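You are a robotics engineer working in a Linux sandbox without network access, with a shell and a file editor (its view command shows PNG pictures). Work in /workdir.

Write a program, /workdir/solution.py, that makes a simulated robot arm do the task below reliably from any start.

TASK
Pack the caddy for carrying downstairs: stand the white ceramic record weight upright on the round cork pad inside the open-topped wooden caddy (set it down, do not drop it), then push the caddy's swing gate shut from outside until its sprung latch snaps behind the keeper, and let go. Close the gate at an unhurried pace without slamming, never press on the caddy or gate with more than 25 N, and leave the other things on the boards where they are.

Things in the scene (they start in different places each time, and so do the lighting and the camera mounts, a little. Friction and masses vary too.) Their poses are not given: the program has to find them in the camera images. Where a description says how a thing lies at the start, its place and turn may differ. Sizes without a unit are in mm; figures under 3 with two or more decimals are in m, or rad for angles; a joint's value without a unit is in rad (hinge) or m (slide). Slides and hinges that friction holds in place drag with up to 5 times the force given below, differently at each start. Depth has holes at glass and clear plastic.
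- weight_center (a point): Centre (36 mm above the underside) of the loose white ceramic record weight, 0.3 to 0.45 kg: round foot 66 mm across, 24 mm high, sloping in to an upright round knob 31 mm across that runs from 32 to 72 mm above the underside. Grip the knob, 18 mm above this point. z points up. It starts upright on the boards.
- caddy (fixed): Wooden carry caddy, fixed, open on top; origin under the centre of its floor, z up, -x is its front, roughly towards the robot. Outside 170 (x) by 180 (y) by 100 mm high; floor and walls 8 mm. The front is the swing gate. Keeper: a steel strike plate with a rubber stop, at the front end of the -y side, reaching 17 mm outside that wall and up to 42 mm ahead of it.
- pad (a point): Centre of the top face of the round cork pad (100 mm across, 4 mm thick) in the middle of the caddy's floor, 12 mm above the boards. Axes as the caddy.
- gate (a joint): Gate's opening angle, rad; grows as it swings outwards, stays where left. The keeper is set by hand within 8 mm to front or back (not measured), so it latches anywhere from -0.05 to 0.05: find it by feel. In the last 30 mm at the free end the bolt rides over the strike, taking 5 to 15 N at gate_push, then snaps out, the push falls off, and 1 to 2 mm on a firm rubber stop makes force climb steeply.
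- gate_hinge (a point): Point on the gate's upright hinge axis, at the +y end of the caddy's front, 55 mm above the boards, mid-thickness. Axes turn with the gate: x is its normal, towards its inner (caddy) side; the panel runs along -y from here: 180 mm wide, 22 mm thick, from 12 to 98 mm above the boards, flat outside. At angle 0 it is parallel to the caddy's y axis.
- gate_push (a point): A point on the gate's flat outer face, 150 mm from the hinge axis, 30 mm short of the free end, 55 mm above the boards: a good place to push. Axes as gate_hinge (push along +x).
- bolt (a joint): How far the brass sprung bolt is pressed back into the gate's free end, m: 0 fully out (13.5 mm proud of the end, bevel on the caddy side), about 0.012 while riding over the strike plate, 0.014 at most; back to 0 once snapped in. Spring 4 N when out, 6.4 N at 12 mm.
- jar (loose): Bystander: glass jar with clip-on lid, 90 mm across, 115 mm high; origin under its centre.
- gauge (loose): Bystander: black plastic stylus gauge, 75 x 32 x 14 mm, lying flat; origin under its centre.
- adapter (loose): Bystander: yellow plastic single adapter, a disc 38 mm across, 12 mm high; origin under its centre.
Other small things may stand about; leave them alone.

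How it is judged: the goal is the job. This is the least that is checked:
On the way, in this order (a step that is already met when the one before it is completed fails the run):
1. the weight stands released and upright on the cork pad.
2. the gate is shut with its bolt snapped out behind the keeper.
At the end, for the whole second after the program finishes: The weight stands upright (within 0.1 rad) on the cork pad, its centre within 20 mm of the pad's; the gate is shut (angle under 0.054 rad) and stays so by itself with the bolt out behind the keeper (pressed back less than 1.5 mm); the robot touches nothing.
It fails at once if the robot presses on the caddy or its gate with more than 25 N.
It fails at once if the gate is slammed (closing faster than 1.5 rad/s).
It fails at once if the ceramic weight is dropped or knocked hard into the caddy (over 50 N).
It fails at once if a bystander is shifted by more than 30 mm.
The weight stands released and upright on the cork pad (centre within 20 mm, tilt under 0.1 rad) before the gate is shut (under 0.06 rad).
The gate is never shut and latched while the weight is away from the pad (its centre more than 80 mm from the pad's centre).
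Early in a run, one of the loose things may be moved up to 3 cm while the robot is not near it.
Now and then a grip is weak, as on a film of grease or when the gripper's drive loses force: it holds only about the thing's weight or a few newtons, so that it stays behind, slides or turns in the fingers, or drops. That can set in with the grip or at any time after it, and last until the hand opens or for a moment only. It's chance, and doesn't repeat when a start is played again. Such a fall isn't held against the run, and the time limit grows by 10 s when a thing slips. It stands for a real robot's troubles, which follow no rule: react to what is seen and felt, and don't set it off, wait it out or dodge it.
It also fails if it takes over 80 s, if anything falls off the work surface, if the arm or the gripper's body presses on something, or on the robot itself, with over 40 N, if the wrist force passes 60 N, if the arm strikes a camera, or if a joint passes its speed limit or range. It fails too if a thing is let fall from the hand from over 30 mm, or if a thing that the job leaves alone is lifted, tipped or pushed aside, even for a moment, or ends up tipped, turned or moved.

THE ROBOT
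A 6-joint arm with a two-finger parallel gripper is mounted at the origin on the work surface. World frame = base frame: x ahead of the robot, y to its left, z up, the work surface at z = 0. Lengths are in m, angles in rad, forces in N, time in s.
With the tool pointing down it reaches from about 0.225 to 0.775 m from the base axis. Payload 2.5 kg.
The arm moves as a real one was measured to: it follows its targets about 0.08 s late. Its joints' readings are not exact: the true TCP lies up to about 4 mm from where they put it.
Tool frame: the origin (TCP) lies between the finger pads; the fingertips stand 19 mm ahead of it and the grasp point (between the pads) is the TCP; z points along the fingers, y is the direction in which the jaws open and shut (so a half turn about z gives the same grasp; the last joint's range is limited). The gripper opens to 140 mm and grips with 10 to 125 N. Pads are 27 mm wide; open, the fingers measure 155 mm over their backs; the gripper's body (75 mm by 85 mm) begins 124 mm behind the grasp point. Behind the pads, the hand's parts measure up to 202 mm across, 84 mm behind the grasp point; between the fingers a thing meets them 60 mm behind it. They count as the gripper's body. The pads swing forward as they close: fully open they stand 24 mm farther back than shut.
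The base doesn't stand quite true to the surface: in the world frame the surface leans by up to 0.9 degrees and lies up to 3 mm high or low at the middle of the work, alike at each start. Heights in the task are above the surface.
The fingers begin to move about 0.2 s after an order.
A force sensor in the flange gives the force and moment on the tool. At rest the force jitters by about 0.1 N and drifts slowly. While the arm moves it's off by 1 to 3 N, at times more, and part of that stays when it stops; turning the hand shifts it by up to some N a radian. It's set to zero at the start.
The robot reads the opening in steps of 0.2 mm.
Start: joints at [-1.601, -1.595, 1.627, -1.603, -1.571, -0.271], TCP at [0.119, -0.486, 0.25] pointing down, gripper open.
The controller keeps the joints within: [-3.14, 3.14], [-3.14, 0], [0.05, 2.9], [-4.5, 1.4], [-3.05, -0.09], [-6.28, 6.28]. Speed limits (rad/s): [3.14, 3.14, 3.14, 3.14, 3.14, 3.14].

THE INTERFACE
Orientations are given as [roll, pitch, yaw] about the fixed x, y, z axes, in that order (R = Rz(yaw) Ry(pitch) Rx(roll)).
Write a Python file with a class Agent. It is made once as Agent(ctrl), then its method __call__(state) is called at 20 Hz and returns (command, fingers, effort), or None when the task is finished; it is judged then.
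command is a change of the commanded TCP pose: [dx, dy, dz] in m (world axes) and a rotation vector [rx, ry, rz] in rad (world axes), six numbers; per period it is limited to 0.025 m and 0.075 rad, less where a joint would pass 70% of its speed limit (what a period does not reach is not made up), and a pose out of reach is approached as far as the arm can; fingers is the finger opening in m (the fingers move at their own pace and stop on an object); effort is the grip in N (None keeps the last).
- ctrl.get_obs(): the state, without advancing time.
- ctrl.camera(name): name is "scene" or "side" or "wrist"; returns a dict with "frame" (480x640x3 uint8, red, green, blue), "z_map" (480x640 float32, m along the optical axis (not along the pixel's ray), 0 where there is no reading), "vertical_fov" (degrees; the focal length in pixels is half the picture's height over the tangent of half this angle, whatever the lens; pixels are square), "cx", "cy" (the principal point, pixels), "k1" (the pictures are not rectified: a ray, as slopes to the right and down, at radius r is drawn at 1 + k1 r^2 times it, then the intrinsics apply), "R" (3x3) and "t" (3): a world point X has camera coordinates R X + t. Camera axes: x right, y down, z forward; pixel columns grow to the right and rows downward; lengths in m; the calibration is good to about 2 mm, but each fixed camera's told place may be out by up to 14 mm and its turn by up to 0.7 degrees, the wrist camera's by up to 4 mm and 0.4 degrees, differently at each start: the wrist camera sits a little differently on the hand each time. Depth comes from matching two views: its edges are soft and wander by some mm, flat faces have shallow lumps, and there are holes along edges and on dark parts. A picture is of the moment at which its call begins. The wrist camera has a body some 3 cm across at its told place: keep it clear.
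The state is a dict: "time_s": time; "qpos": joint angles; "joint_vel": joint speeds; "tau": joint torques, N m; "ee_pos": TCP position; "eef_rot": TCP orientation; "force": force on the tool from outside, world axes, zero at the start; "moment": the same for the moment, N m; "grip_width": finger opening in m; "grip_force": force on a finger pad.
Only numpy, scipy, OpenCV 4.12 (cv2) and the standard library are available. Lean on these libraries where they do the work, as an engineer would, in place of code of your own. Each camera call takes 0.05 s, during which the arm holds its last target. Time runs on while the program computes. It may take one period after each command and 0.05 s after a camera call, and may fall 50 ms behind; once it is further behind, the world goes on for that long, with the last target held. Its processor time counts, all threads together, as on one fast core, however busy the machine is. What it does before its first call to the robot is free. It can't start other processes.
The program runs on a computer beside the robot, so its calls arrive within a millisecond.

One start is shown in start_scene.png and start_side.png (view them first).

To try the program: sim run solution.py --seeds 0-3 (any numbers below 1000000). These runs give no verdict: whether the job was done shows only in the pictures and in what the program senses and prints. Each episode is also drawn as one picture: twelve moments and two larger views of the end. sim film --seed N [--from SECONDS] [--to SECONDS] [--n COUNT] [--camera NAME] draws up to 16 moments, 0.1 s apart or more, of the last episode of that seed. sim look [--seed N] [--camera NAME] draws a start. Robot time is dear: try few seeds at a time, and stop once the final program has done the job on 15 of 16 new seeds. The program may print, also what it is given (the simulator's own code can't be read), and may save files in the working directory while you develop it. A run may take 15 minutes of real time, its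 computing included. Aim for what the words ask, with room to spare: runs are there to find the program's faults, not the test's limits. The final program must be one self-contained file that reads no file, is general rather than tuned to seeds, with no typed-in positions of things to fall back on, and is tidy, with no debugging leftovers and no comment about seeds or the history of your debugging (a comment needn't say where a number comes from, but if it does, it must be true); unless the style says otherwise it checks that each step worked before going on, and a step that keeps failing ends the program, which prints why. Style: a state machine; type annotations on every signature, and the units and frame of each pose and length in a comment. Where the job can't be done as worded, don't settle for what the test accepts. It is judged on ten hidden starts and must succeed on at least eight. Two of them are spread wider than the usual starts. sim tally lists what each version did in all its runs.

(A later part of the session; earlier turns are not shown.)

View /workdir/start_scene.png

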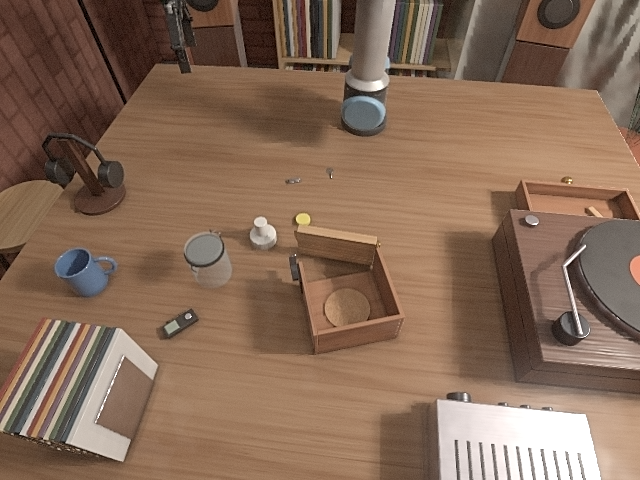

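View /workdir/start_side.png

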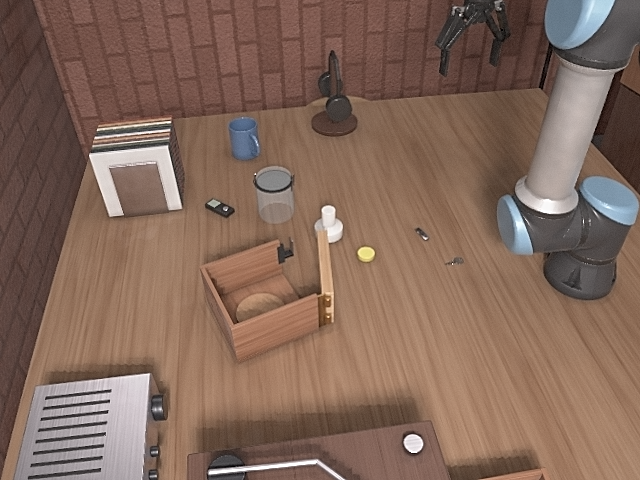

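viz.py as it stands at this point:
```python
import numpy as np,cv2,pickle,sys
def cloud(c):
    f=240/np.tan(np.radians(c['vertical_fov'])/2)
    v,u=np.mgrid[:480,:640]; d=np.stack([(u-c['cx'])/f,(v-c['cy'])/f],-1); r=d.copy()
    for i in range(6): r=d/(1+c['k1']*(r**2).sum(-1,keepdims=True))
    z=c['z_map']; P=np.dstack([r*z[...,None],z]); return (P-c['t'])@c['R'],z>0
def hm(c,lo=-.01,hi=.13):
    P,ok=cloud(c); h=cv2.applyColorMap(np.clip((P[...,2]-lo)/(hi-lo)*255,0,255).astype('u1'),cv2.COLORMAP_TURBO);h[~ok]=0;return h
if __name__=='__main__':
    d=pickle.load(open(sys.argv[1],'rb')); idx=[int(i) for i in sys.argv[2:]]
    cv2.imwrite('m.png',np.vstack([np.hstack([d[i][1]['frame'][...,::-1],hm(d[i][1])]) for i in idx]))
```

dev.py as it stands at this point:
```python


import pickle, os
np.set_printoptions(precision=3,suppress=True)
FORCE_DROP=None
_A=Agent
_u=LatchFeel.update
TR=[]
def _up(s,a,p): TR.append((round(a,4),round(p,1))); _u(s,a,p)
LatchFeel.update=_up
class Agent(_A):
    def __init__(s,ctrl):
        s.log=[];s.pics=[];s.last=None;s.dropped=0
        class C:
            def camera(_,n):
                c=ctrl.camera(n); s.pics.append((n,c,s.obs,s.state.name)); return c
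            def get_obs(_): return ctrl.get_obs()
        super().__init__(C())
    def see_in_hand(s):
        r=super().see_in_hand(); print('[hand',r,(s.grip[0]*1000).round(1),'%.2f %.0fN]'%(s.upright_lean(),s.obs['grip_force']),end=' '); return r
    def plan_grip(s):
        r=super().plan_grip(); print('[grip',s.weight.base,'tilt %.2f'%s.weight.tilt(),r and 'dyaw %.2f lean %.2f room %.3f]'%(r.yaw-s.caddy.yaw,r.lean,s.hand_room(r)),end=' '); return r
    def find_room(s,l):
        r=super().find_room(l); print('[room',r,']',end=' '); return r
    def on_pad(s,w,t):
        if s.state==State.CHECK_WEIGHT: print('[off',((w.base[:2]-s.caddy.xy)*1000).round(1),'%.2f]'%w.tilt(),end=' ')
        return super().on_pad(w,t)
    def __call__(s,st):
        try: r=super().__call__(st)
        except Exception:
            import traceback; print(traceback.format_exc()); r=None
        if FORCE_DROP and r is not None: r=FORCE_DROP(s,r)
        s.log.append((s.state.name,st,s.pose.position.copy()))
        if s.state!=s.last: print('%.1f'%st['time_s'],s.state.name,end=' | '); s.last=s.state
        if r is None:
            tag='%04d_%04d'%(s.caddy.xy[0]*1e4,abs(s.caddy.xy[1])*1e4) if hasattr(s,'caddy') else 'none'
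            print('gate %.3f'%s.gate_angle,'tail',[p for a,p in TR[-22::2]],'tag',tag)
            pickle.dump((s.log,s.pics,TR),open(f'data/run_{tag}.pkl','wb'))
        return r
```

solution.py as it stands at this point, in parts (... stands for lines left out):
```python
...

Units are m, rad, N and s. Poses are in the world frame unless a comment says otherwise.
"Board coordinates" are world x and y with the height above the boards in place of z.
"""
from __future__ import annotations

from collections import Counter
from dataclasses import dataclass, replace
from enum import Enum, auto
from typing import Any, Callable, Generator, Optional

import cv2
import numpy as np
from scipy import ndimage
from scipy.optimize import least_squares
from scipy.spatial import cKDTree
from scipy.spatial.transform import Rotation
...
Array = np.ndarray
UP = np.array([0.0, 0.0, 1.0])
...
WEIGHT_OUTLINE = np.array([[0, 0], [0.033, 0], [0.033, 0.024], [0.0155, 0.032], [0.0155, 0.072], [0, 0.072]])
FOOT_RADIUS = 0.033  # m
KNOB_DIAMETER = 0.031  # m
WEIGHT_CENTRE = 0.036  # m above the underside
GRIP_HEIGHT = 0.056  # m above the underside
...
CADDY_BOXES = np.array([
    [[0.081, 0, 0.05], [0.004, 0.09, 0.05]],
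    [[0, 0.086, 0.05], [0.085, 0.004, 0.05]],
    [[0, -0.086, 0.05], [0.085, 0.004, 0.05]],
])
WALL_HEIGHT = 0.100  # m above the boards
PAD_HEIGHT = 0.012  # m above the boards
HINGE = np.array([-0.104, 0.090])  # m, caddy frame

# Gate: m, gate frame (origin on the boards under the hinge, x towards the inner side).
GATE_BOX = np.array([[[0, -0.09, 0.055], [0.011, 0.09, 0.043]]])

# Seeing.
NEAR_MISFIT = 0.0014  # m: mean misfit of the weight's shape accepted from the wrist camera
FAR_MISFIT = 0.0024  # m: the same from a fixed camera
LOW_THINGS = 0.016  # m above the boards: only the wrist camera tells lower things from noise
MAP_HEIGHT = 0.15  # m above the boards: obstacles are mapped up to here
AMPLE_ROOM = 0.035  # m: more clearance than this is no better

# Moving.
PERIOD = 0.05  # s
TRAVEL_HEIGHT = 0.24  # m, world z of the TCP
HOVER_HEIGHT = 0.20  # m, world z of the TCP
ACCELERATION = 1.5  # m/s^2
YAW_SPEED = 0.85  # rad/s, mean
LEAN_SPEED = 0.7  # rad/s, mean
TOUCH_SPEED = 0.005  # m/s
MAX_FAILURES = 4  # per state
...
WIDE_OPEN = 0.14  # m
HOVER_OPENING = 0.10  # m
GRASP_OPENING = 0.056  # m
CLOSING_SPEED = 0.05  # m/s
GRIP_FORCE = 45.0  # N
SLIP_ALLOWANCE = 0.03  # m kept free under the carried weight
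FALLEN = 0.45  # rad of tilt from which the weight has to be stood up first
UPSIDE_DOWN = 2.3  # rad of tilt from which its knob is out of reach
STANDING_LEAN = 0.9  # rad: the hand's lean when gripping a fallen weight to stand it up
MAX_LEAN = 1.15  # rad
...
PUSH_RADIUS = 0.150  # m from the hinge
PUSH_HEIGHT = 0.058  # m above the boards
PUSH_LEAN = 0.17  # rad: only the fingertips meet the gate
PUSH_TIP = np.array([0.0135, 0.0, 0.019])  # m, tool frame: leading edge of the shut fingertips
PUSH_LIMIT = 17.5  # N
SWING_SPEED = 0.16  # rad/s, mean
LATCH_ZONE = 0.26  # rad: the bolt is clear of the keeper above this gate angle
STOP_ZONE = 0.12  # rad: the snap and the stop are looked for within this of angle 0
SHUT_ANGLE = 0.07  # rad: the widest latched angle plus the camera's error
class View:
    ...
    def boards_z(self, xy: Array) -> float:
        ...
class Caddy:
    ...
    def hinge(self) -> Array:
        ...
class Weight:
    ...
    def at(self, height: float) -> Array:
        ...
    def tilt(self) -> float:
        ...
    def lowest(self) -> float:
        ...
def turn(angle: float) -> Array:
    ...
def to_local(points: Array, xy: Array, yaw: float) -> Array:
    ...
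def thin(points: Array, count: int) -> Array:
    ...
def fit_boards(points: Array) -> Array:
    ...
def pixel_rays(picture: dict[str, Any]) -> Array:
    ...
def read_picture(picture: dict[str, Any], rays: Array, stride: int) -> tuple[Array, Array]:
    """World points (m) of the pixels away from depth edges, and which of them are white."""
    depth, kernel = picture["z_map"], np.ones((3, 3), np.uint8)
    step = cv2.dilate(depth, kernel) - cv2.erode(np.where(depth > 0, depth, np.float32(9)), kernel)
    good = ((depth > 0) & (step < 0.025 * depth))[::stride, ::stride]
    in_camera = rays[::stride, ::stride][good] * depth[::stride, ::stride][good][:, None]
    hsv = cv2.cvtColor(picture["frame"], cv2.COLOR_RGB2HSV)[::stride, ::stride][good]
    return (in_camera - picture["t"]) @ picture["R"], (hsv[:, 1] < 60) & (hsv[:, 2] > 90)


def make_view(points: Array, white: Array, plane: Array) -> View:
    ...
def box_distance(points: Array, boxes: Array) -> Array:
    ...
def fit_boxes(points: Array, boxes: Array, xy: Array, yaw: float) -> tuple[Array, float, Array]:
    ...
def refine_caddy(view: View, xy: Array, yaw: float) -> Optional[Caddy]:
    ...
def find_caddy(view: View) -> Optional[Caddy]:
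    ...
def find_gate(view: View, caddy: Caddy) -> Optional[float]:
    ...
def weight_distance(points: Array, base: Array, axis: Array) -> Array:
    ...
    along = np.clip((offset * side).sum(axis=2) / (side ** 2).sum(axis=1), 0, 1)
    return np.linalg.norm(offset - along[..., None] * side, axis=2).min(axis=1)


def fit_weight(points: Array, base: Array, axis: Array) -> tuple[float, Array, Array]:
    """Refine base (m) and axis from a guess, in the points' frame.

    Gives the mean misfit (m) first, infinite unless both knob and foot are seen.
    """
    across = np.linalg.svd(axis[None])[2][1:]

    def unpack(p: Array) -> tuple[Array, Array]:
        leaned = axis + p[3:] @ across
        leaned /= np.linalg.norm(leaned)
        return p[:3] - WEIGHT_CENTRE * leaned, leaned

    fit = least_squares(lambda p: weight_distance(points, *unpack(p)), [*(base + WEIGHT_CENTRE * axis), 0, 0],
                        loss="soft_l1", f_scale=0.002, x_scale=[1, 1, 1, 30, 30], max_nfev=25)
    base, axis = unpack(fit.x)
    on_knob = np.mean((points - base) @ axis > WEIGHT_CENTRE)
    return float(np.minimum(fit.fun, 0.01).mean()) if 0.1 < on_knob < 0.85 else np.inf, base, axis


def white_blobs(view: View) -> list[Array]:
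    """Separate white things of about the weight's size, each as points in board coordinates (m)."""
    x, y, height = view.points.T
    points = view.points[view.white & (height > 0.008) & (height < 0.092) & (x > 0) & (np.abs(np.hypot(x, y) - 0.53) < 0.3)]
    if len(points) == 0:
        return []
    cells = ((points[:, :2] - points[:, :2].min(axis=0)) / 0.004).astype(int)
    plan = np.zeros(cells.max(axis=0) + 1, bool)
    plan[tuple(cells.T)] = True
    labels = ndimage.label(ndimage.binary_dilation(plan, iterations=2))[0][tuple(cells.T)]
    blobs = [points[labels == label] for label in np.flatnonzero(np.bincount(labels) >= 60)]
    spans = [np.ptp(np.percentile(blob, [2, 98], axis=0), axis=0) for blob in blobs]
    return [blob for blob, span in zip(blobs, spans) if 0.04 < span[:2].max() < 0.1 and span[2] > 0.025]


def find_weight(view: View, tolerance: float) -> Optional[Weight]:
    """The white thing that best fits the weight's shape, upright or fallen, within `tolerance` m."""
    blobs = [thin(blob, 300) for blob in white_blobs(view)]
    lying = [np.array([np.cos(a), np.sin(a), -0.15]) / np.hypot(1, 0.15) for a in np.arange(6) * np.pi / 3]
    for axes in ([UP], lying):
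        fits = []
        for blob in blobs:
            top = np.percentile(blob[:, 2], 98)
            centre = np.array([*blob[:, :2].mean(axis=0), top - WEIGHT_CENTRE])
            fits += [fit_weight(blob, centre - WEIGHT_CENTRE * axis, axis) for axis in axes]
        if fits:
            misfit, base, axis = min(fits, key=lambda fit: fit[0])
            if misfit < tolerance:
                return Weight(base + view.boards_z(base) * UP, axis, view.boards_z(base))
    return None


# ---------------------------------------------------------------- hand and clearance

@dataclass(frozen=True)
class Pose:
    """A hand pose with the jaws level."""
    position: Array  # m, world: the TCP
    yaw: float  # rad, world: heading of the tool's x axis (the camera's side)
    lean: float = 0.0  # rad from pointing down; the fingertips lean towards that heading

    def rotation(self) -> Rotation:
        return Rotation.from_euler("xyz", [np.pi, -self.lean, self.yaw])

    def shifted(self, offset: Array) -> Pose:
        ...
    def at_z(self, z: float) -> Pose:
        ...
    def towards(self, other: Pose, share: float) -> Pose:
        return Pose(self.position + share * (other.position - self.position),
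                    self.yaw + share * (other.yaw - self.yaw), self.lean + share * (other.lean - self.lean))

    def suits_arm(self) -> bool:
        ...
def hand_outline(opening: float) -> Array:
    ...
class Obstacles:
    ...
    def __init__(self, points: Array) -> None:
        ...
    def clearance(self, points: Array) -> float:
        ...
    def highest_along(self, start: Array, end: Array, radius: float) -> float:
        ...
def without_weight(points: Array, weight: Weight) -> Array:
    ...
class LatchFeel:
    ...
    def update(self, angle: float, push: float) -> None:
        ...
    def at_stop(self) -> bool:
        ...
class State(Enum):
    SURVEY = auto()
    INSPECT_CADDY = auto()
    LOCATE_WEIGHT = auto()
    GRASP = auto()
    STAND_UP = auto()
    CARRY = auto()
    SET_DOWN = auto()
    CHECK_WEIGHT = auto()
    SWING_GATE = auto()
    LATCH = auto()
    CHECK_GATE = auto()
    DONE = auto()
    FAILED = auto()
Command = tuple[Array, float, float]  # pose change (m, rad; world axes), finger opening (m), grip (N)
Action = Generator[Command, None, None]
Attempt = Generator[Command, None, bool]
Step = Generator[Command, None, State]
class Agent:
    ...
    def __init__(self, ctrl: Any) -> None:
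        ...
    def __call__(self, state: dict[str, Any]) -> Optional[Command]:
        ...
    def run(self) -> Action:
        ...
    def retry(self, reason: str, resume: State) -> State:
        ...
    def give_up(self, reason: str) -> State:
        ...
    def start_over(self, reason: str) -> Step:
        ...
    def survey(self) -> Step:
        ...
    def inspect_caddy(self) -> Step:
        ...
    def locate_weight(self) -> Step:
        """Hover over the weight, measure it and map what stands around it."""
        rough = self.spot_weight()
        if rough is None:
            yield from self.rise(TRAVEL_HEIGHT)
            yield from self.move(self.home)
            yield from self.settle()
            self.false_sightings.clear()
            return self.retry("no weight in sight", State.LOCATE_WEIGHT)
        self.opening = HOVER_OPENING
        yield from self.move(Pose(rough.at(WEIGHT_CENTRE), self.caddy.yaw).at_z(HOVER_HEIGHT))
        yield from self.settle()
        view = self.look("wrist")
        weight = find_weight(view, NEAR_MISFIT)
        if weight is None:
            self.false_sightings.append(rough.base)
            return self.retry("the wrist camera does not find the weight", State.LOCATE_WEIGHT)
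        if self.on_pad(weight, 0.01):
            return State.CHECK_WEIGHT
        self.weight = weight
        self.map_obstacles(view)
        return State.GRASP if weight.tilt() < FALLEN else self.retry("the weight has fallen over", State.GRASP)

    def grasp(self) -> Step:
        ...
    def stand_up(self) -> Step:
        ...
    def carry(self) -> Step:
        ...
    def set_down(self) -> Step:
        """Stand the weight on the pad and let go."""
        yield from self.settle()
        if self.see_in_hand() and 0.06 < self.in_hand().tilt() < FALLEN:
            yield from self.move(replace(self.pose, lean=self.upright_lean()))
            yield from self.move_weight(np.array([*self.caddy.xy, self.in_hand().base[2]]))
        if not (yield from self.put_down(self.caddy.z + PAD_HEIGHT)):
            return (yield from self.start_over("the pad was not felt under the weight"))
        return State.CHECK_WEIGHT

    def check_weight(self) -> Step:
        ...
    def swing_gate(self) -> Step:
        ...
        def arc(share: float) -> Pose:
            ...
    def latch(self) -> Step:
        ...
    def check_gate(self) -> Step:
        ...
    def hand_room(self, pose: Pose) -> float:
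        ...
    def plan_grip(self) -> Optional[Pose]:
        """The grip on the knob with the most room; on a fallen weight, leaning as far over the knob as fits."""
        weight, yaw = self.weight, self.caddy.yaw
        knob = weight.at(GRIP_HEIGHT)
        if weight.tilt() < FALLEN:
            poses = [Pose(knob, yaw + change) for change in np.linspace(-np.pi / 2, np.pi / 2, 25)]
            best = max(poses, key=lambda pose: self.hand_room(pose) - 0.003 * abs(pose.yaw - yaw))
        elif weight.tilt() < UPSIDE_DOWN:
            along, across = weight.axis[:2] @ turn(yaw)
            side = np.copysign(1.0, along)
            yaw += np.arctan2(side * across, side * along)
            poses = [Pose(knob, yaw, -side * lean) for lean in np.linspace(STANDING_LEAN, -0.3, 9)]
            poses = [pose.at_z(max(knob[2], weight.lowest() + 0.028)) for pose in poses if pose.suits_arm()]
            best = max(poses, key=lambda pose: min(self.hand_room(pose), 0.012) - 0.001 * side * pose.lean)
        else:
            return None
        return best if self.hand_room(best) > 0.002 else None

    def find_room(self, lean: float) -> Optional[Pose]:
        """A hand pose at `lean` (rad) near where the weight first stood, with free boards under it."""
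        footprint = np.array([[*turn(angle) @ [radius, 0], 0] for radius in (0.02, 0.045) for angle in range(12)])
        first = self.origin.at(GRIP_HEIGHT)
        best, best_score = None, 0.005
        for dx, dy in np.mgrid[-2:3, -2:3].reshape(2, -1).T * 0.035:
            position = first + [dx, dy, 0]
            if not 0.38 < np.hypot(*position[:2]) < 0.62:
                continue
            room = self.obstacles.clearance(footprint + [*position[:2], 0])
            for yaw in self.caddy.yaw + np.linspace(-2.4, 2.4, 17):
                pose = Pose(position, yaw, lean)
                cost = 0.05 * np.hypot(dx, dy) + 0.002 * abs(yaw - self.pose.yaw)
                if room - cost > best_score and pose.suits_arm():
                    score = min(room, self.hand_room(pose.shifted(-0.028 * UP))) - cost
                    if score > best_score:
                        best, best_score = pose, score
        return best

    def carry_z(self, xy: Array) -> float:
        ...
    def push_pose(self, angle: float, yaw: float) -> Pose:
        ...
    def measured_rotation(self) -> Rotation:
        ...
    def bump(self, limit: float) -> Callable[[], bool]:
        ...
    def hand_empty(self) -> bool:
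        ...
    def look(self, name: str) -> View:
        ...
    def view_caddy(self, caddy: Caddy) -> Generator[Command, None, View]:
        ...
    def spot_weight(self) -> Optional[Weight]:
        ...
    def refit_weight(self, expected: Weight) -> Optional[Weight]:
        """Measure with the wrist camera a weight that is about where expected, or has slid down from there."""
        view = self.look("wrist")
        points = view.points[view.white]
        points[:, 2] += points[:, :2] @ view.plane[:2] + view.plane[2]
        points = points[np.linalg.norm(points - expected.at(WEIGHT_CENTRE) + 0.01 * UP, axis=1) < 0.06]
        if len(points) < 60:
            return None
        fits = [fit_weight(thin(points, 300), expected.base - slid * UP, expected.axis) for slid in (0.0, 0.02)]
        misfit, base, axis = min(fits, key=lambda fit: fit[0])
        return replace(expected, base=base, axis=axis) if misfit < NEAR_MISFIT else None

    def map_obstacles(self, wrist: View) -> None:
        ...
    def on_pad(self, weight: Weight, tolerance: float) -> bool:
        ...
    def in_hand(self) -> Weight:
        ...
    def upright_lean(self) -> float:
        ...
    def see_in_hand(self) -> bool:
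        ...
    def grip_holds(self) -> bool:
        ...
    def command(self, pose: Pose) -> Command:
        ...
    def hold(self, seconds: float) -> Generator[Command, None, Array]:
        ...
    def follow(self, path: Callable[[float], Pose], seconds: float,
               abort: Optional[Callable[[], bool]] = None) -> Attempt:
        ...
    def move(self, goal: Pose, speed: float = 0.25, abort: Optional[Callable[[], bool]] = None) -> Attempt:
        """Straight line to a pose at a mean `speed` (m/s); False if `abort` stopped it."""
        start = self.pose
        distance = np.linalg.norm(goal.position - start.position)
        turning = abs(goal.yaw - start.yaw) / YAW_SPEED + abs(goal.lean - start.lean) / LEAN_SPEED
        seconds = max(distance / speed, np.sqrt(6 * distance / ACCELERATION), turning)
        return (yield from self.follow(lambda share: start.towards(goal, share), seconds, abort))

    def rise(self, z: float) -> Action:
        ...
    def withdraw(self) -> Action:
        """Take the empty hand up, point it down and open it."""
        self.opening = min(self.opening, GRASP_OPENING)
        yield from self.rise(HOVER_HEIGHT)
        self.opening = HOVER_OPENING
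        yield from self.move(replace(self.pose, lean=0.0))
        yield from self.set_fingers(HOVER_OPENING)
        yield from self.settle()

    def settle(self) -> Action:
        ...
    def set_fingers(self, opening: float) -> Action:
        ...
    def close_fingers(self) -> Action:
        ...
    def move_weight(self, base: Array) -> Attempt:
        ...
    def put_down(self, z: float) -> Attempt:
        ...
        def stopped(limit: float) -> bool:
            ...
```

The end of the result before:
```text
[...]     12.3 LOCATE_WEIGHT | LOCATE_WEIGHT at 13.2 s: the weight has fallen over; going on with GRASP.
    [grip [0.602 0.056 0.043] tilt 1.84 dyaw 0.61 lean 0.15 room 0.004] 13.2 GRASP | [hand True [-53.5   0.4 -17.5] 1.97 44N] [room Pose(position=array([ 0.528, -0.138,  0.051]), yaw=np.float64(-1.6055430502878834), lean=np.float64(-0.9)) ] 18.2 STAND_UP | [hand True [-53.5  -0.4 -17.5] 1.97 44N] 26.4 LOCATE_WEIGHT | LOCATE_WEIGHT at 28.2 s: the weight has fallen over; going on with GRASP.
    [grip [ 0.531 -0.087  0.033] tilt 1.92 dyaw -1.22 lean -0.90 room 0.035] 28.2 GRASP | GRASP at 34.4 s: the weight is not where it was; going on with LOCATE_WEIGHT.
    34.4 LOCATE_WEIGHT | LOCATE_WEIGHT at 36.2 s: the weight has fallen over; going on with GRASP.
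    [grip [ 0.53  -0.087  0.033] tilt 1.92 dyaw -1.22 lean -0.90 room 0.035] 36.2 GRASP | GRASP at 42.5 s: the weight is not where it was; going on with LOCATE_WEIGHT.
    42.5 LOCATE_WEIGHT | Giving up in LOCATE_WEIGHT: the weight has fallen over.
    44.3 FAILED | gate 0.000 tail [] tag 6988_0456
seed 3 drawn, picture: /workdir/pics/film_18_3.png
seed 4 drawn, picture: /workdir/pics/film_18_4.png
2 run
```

```bash
cd /workdir; python3 - <<'E'
import pickle,cv2,numpy as np
from viz import hm
rows=[]
for t in('6855_0428','6752_0680'):
    log,pics,tr=pickle.load(open(f'data/run_{t}.pkl','rb'))
    print([(n,round(s['time_s'],1)) for n,c,s,st in pics])
    w=[c for n,c,s,st in pics if n=='wrist' and s['time_s']>14.8][0]
    sc=[c for n,c,s,st in pics if n=='scene'][-1]
    rows.append(np.hstack([w['frame'][...,::-1],hm(w),sc['frame'][...,::-1]]))
cv2.imwrite('m.png',np.vstack(rows))
E
sim film --seed 4 --from 11 --to 35 --n 16 --camera scene; sim film --seed 4 --from 26 --to 34 --n 8 --camera wrist
```

View /workdir/m.png

```text
[('scene', 0.0), ('side', 0.0), ('wrist', 3.7), ('wrist', 3.7), ('scene', 3.7), ('wrist', 6.4), ('scene', 6.4), ('side', 6.4), ('wrist', 7.5), ('wrist', 10.3), ('wrist', 11.3), ('wrist', 14.6), ('wrist', 15.3), ('wrist', 15.3), ('scene', 15.3), ('side', 15.3), ('wrist', 16.1), ('wrist', 16.1), ('scene', 16.1), ('side', 16.1), ('wrist', 19.6), ('scene', 19.6), ('wrist', 22.5)]
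[('scene', 0.0), ('side', 0.0), ('wrist', 3.7), ('wrist', 3.7), ('wrist', 5.8), ('scene', 5.8), ('side', 5.8), ('wrist', 7.0), ('wrist', 9.8), ('wrist', 10.7), ('wrist', 13.9), ('wrist', 14.9), ('scene', 14.9), ('side', 14.9)]
picture: /workdir/pics/part_0_4.png
picture: /workdir/pics/part_1_4.png
```

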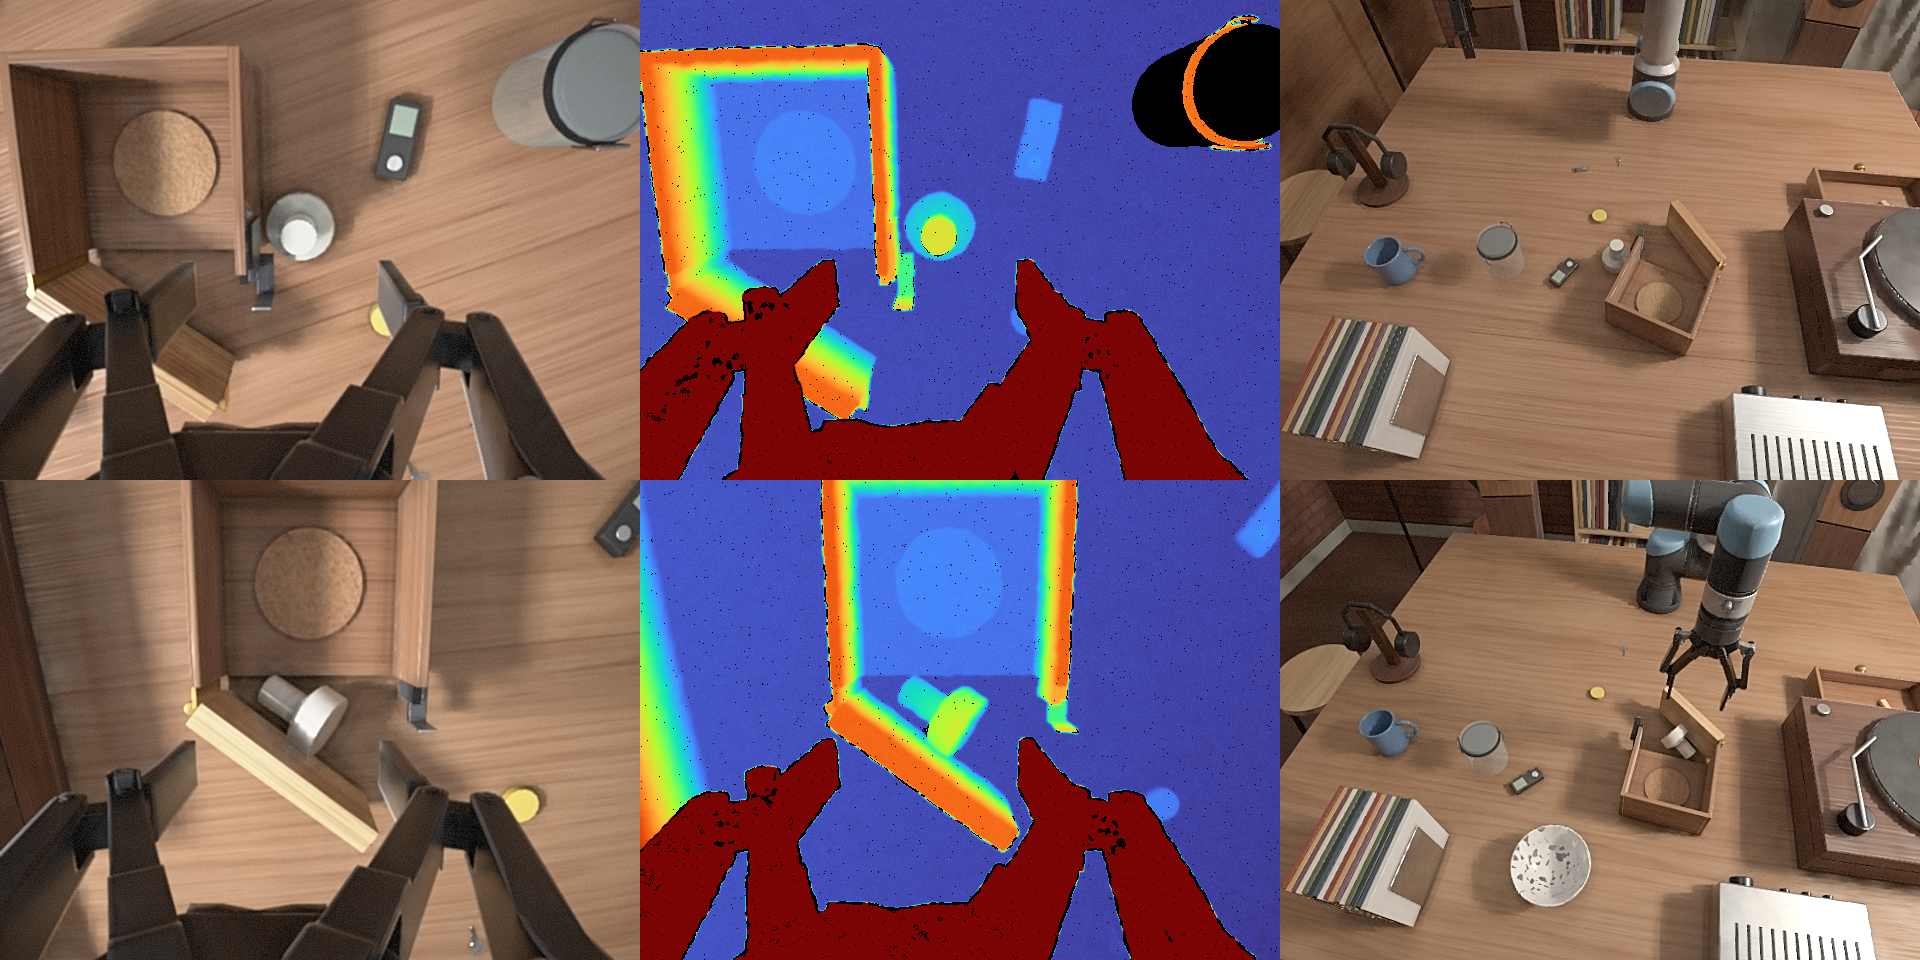

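View /workdir/pics/part_0_4.png

View /workdir/pics/part_1_4.png

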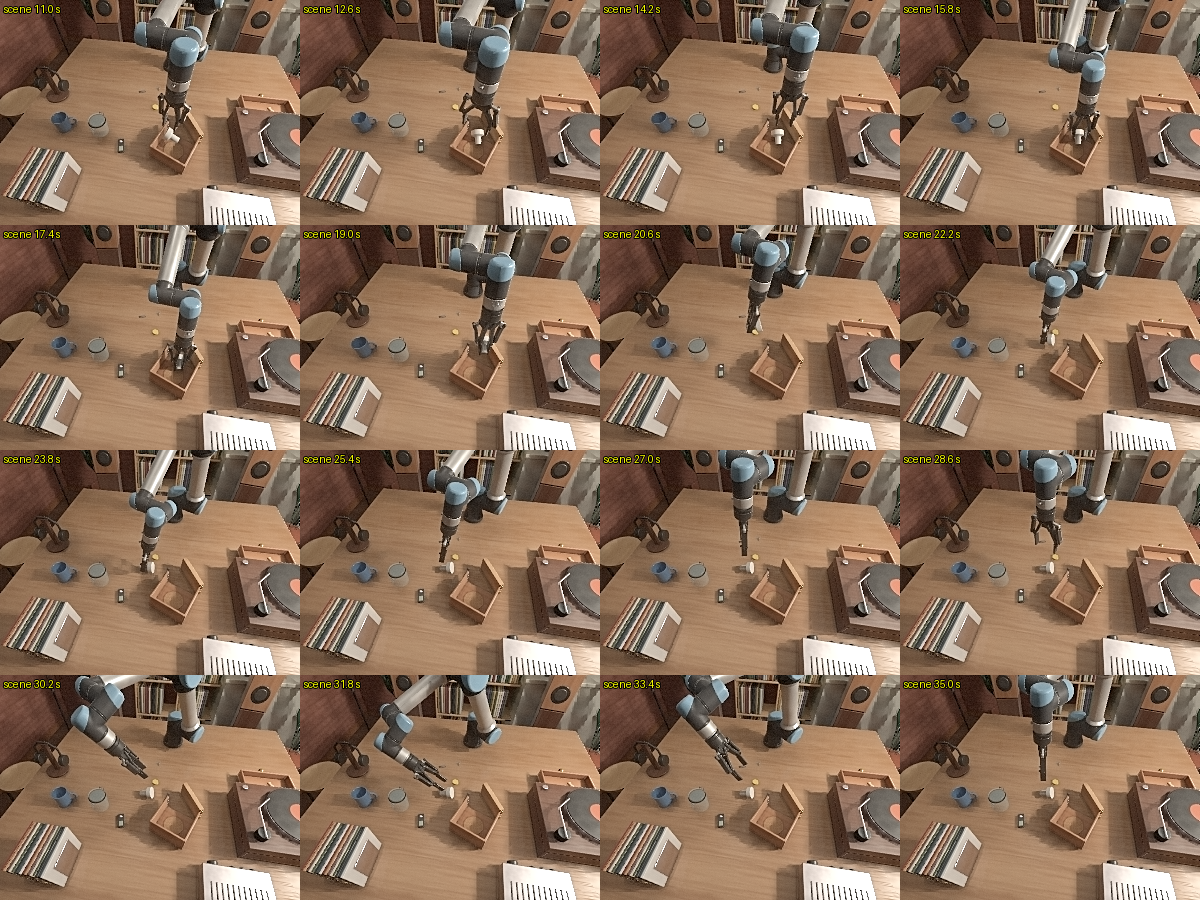

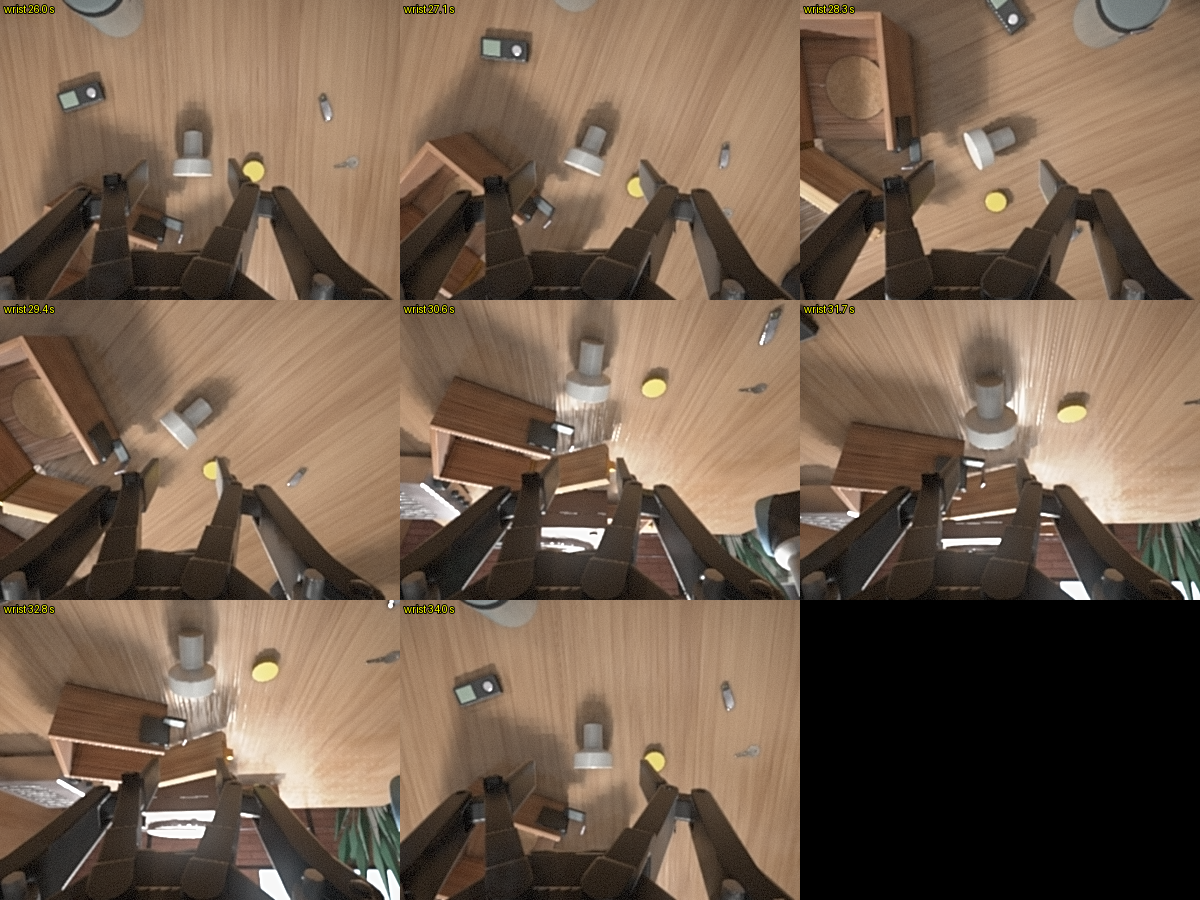

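```bash
cd /workdir; python3 - <<'E'
s=open('solution.py').read()
def R(a,b):
    global s
    assert s.count(a)==1,(s.count(a),a)
    s=s.replace(a,b)
R("(hsv[:, 2] > 90)","(hsv[:, 2] > 60)")
R("    Gives the mean misfit (m) first, infinite unless both knob and foot are seen.","    Gives the misfit first: the mean distance (m) of the nearest 80% of the points, so that a neighbour's\n    points do not spoil it. It is infinite unless both knob and foot are seen.")
R('loss="soft_l1", f_scale=0.002, x_scale=[1, 1, 1, 30, 30], max_nfev=25)','loss="cauchy", f_scale=0.002, x_scale=[1, 1, 1, 30, 30], max_nfev=30)')
R('''    on_knob = np.mean((points - base) @ axis > WEIGHT_CENTRE)
    return float(np.minimum(fit.fun, 0.01).mean()) if 0.1 < on_knob < 0.85 else np.inf, base, axis
''','''    nearest = np.argsort(fit.fun)[:int(0.8 * len(points))]
    on_knob = np.mean((points[nearest] - base) @ axis > WEIGHT_CENTRE)
    return float(fit.fun[nearest].mean()) if 0.1 < on_knob < 0.85 else np.inf, base, axis
''')
R("ndimage.binary_dilation(plan, iterations=2)","ndimage.binary_dilation(plan)")
R("0.04 < span[:2].max() < 0.1 and","0.04 < span[:2].max() < 0.125 and")
R("centre = np.array([*blob[:, :2].mean(axis=0), top - WEIGHT_CENTRE])","centre = np.array([*np.median(blob[:, :2], axis=0), top - WEIGHT_CENTRE])")
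R("NEAR_MISFIT = 0.0014  # m: mean misfit","NEAR_MISFIT = 0.0009  # m: misfit")
R("FAR_MISFIT = 0.0024","FAR_MISFIT = 0.0016")
R("        points = view.points[view.white]\n","        points = view.points[view.white & (view.points[:, 2] > 0.004)]\n")
# roll
R('''    """A hand pose with the jaws level."""''','''    """A pose of the hand, told from pointing straight down."""''')
R('''    lean: float = 0.0  # rad from pointing down; the fingertips lean towards that heading
''','''    lean: float = 0.0  # rad about the jaws' axis; the fingertips lean towards that heading
    roll: float = 0.0  # rad about the tool's x axis; at 0 the jaws are level
''')
R("[np.pi, -self.lean, self.yaw]","[np.pi + self.roll, -self.lean, self.yaw]")
R('''        return Pose(self.position + share * (other.position - self.position),
                    self.yaw + share * (other.yaw - self.yaw), self.lean + share * (other.lean - self.lean))
''','''        """The pose `share` (0 to 1) of the way to another."""
        return Pose(*(mine + share * (theirs - mine) for mine, theirs in zip(astuple(self), astuple(other))))
''')
R("import dataclass, replace","import astuple, dataclass, replace")
R('''        turning = abs(goal.yaw - start.yaw) / YAW_SPEED + abs(goal.lean - start.lean) / LEAN_SPEED
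''','''        tilting = np.hypot(goal.lean - start.lean, goal.roll - start.roll)
        turning = np.hypot((goal.yaw - start.yaw) / YAW_SPEED, tilting / LEAN_SPEED)
''')
R("replace(self.pose, lean=0.0))","replace(self.pose, lean=0.0, roll=0.0))")
R("replace(self.pose, lean=self.upright_lean()))","replace(self.pose, lean=self.upright_lean(), roll=0.0))")
R("Pose(rough.at(WEIGHT_CENTRE), self.caddy.yaw)","Pose(rough.at(WEIGHT_CENTRE), self.pose.yaw)")
R('''            poses = [Pose(knob, yaw, -side * lean) for lean in np.linspace(STANDING_LEAN, -0.3, 9)]
            poses = [pose.at_z(max(knob[2], weight.lowest() + 0.028)) for pose in poses if pose.suits_arm()]
            best = max(poses, key=lambda pose: min(self.hand_room(pose), 0.012) - 0.001 * side * pose.lean)
''','''            poses = [self.lying_grip(Pose(knob, yaw, -side * lean, roll))
                     for lean in np.linspace(STANDING_LEAN, -0.45, 10) for roll in np.linspace(-0.45, 0.45, 7)]
            best = max((pose for pose in poses if pose.suits_arm()), key=lambda pose: (
                min(self.hand_room(pose), 0.009) - 0.001 * side * pose.lean - 0.004 * abs(pose.roll)))
''')
R('''    def find_room(self''','''    def lying_grip(self, pose: Pose) -> Pose:
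        """The pose drawn back, square to the jaws, until the fingertips clear what the weight lies on."""
        tips_z = pose.position[2] + pose.rotation().apply(hand_outline(GRASP_OPENING))[:, 2].min()
        back = replace(pose, lean=0.0).rotation().apply(-UP)
        return pose.shifted(back / back[2] * max(self.weight.lowest() + 0.005 - tips_z, 0.0))

    def find_room(self''')
R("for radius in (0.02, 0.045) for","for radius in (0.02, 0.04, 0.06) for")
open('solution.py','w').write(s)
d=open('dev.py').read()
d=d.replace("(s.log,s.pics,TR)","(s.log,s.pics[-20:],TR)").replace("'dyaw %.2f lean %.2f room %.3f]'%(r.yaw-s.caddy.yaw,r.lean,","'dyaw %.2f lean %.2f roll %.2f room %.3f]'%(r.yaw-s.caddy.yaw,r.lean,r.roll,")
open('dev.py','w').write(d)
E
cat > t3.py <<'E'
from solution import *
import solution,pickle,glob,time
np.set_printoptions(precision=3,suppress=True)
of=solution.fit_weight; L=[]
def fw(*a):
    r=of(*a);L.append(round(r[0]*1000,2));return r
solution.fit_weight=fw
for f in sorted(glob.glob('data/*.pkl')):
    try: D=pickle.load(open(f,'rb'))
    except Exception: continue
    pics=D[1] if 'run' in f else [d+('',) for d in D[:5]]
    print(f)
    for n,c,s,st in pics:
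        if s.get('grip_width',1)<0.04: continue
        class C:
            def camera(_,n): return c
        a=Agent(C()); a.obs=s; L.clear(); v=a.look(n); t=time.process_time()
        w=find_weight(v,NEAR_MISFIT if n=='wrist' else FAR_MISFIT)
        print('  ',n,'%.1f'%s['time_s'],w and (w.base,round(w.tilt(),2)),sorted(L)[:4],'%.2f'%(time.process_time()-t))
E
OMP_NUM_THREADS=1 python3 t3.py
```

```text
data/cap_0.pkl
   scene 0.1 (array([ 0.439, -0.344, -0.013]), 0.05) [0.78, inf] 0.03
   side 0.1 (array([ 0.423, -0.347, -0.008]), 0.03) [1.41] 0.01
   wrist 0.1 None [1.77, 1.86, 1.96, 2.29] 0.15
   wrist 2.6 (array([ 0.449, -0.353, -0.004]), 0.01) [0.39] 0.01
   wrist 5.0 (array([ 0.445, -0.355, -0.002]), 0.02) [0.54] 0.01
data/cap_1.pkl
   scene 0.1 (array([ 0.577, -0.226, -0.009]), 0.02) [0.74, 2.1] 0.02
   side 0.1 (array([ 0.599, -0.224, -0.01 ]), 0.05) [1.42, 2.7, inf] 0.04
   wrist 0.1 None [] 0.00
   wrist 2.6 (array([ 0.592, -0.224, -0.004]), 0.0) [0.43] 0.01
   wrist 5.0 (array([ 0.593, -0.229, -0.   ]), 0.01) [0.42] 0.01
data/cap_2.pkl
   scene 0.1 (array([ 0.401, -0.421, -0.004]), 0.04) [0.88] 0.01
   side 0.1 (array([ 0.419, -0.423, -0.008]), 0.05) [1.31] 0.01
   wrist 0.1 (array([ 0.408, -0.424, -0.006]), 0.0) [0.47] 0.01
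   wrist 2.6 (array([ 0.408, -0.427, -0.004]), 0.0) [0.42] 0.01
   wrist 5.0 None [1.51, 1.67, 1.86, 2.15] 0.18
data/cap_3.pkl
   scene 0.1 (array([ 0.402, -0.367, -0.003]), 0.04) [0.85] 0.01
   side 0.1 (array([ 0.388, -0.348, -0.003]), 0.08) [1.14, 2.12] 0.02
   wrist 0.1 (array([ 0.387, -0.359, -0.003]), 0.02) [0.47] 0.01
   wrist 2.6 (array([ 0.386, -0.364, -0.003]), 0.03) [0.49] 0.01
   wrist 5.0 None [] 0.00
data/cap_4.pkl
   scene 0.1 (array([ 0.414, -0.273,  0.002]), 0.01) [0.87] 0.01
   side 0.1 (array([ 0.412, -0.267, -0.012]), 0.02) [1.04, 3.05, inf] 0.03
   wrist 0.1 None [] 0.00
   wrist 2.6 (array([ 0.406, -0.271, -0.006]), 0.04) [0.48] 0.01
   wrist 5.0 None [] 0.00
data/cap_5.pkl
   scene 0.1 (array([ 0.507, -0.129,  0.011]), 0.06) [0.79] 0.01
   side 0.1 (array([ 0.512, -0.129, -0.013]), 0.03) [1.12, 2.78] 0.02
   wrist 0.1 None [] 0.00
   wrist 2.6 (array([ 0.51 , -0.129, -0.006]), 0.01) [0.43] 0.01
   wrist 5.0 (array([ 0.53 , -0.139, -0.004]), 0.01) [0.41] 0.01
data/run_6217_0771.pkl
   scene 0.0 (array([ 0.402, -0.367, -0.003]), 0.04) [0.85] 0.01
   side 0.0 (array([ 0.39 , -0.348, -0.004]), 0.08) [1.3, 2.31] 0.03
   wrist 3.5 None [] 0.00
   wrist 3.5 None [] 0.00
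   scene 3.5 (array([ 0.425, -0.371, -0.003]), 0.02) [0.8] 0.01
   wrist 5.8 (array([ 0.409, -0.367, -0.003]), 0.03) [0.43] 0.01
   scene 5.8 (array([ 0.424, -0.371, -0.002]), 0.03) [0.84] 0.01
   side 5.8 (array([ 0.412, -0.352, -0.003]), 0.04) [1.15, 3.38] 0.03
   wrist 7.0 (array([ 0.409, -0.366, -0.003]), 0.02) [0.4] 0.01
   wrist 13.8 (array([ 0.518, -0.124,  0.001]), 0.0) [0.37] 0.01
   wrist 14.8 (array([ 0.518, -0.124,  0.   ]), 0.03) [0.42] 0.01
   scene 14.8 (array([ 0.528, -0.124,  0.003]), 0.06) [0.79] 0.01
   side 14.8 (array([ 0.52 , -0.108,  0.002]), 0.02) [1.14, 2.94] 0.03
   wrist 16.1 (array([ 0.519, -0.124,  0.   ]), 0.02) [0.37] 0.01
   wrist 25.9 (array([0.62 , 0.077, 0.014]), 0.04) [0.42] 0.02
   wrist 40.9 (array([0.62 , 0.076, 0.014]), 0.04) [0.38] 0.01
data/run_6752_0680.pkl
   scene 0.0 (array([ 0.337, -0.263, -0.008]), 0.04) [0.98] 0.02
   side 0.0 (array([ 0.336, -0.256,  0.001]), 0.04) [1.22, inf] 0.04
   wrist 3.7 (array([ 0.352, -0.272, -0.001]), 0.01) [0.48] 0.01
   wrist 3.7 (array([ 0.352, -0.272, -0.002]), 0.02) [0.43] 0.01
   wrist 5.8 (array([ 0.351, -0.268, -0.004]), 0.04) [0.38] 0.01
   scene 5.8 (array([ 0.358, -0.269, -0.008]), 0.02) [0.85] 0.01
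   side 5.8 (array([ 0.359, -0.265,  0.001]), 0.06) [1.22, inf] 0.03
   wrist 7.0 (array([ 0.351, -0.268, -0.004]), 0.01) [0.39] 0.02
   wrist 13.9 (array([0.541, 0.065, 0.04 ]), 1.92) [0.36, 0.37, 0.37, 1.7] 0.13
   wrist 14.9 (array([0.541, 0.065, 0.04 ]), 1.92) [0.39, 0.39, 0.39, 1.85] 0.12
   scene 14.9 (array([ 0.57 ,  0.102, -0.007]), 0.44) [1.43] 0.01
   side 14.9 None [] 0.00
data/run_6855_0428.pkl
   scene 0.0 (array([ 0.401, -0.421, -0.004]), 0.04) [0.88] 0.01
   side 0.0 None [2.55, 2.95, 3.1, 3.24] 0.14
   wrist 3.7 None [] 0.00
   wrist 3.7 None [] 0.00
   scene 3.7 (array([ 0.385, -0.428, -0.004]), 0.04) [1.0] 0.01
   wrist 6.4 (array([ 0.393, -0.433, -0.005]), 0.04) [0.42] 0.01
   scene 6.4 (array([ 0.386, -0.427, -0.004]), 0.05) [1.01] 0.01
   side 6.4 (array([ 0.407, -0.431, -0.009]), 0.06) [1.32] 0.01
   wrist 7.5 (array([ 0.393, -0.433, -0.004]), 0.01) [0.36] 0.01
   wrist 14.6 (array([ 0.584, -0.059,  0.001]), 0.01) [0.52] 0.01
   wrist 15.3 (array([ 0.584, -0.058,  0.001]), 0.04) [0.56] 0.02
   wrist 15.3 (array([ 0.585, -0.059,  0.001]), 0.04) [0.59] 0.02
   scene 15.3 (array([ 0.58 , -0.051,  0.001]), 0.04) [0.87] 0.01
   side 15.3 None [2.14, inf, inf, inf] 0.10
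   wrist 16.1 (array([ 0.584, -0.058,  0.001]), 0.03) [0.57] 0.01
   wrist 16.1 (array([ 0.584, -0.058,  0.001]), 0.03) [0.51] 0.02
   scene 16.1 (array([ 0.579, -0.05 ,  0.001]), 0.02) [0.75] 0.01
   side 16.1 None [1.96, 2.0, inf, inf] 0.09
   wrist 19.6 None [] 0.00
   scene 19.6 (array([ 0.581, -0.049,  0.001]), 0.06) [0.67] 0.01
   wrist 22.5 (array([ 0.584, -0.058,  0.001]), 0.03) [0.59] 0.02
```

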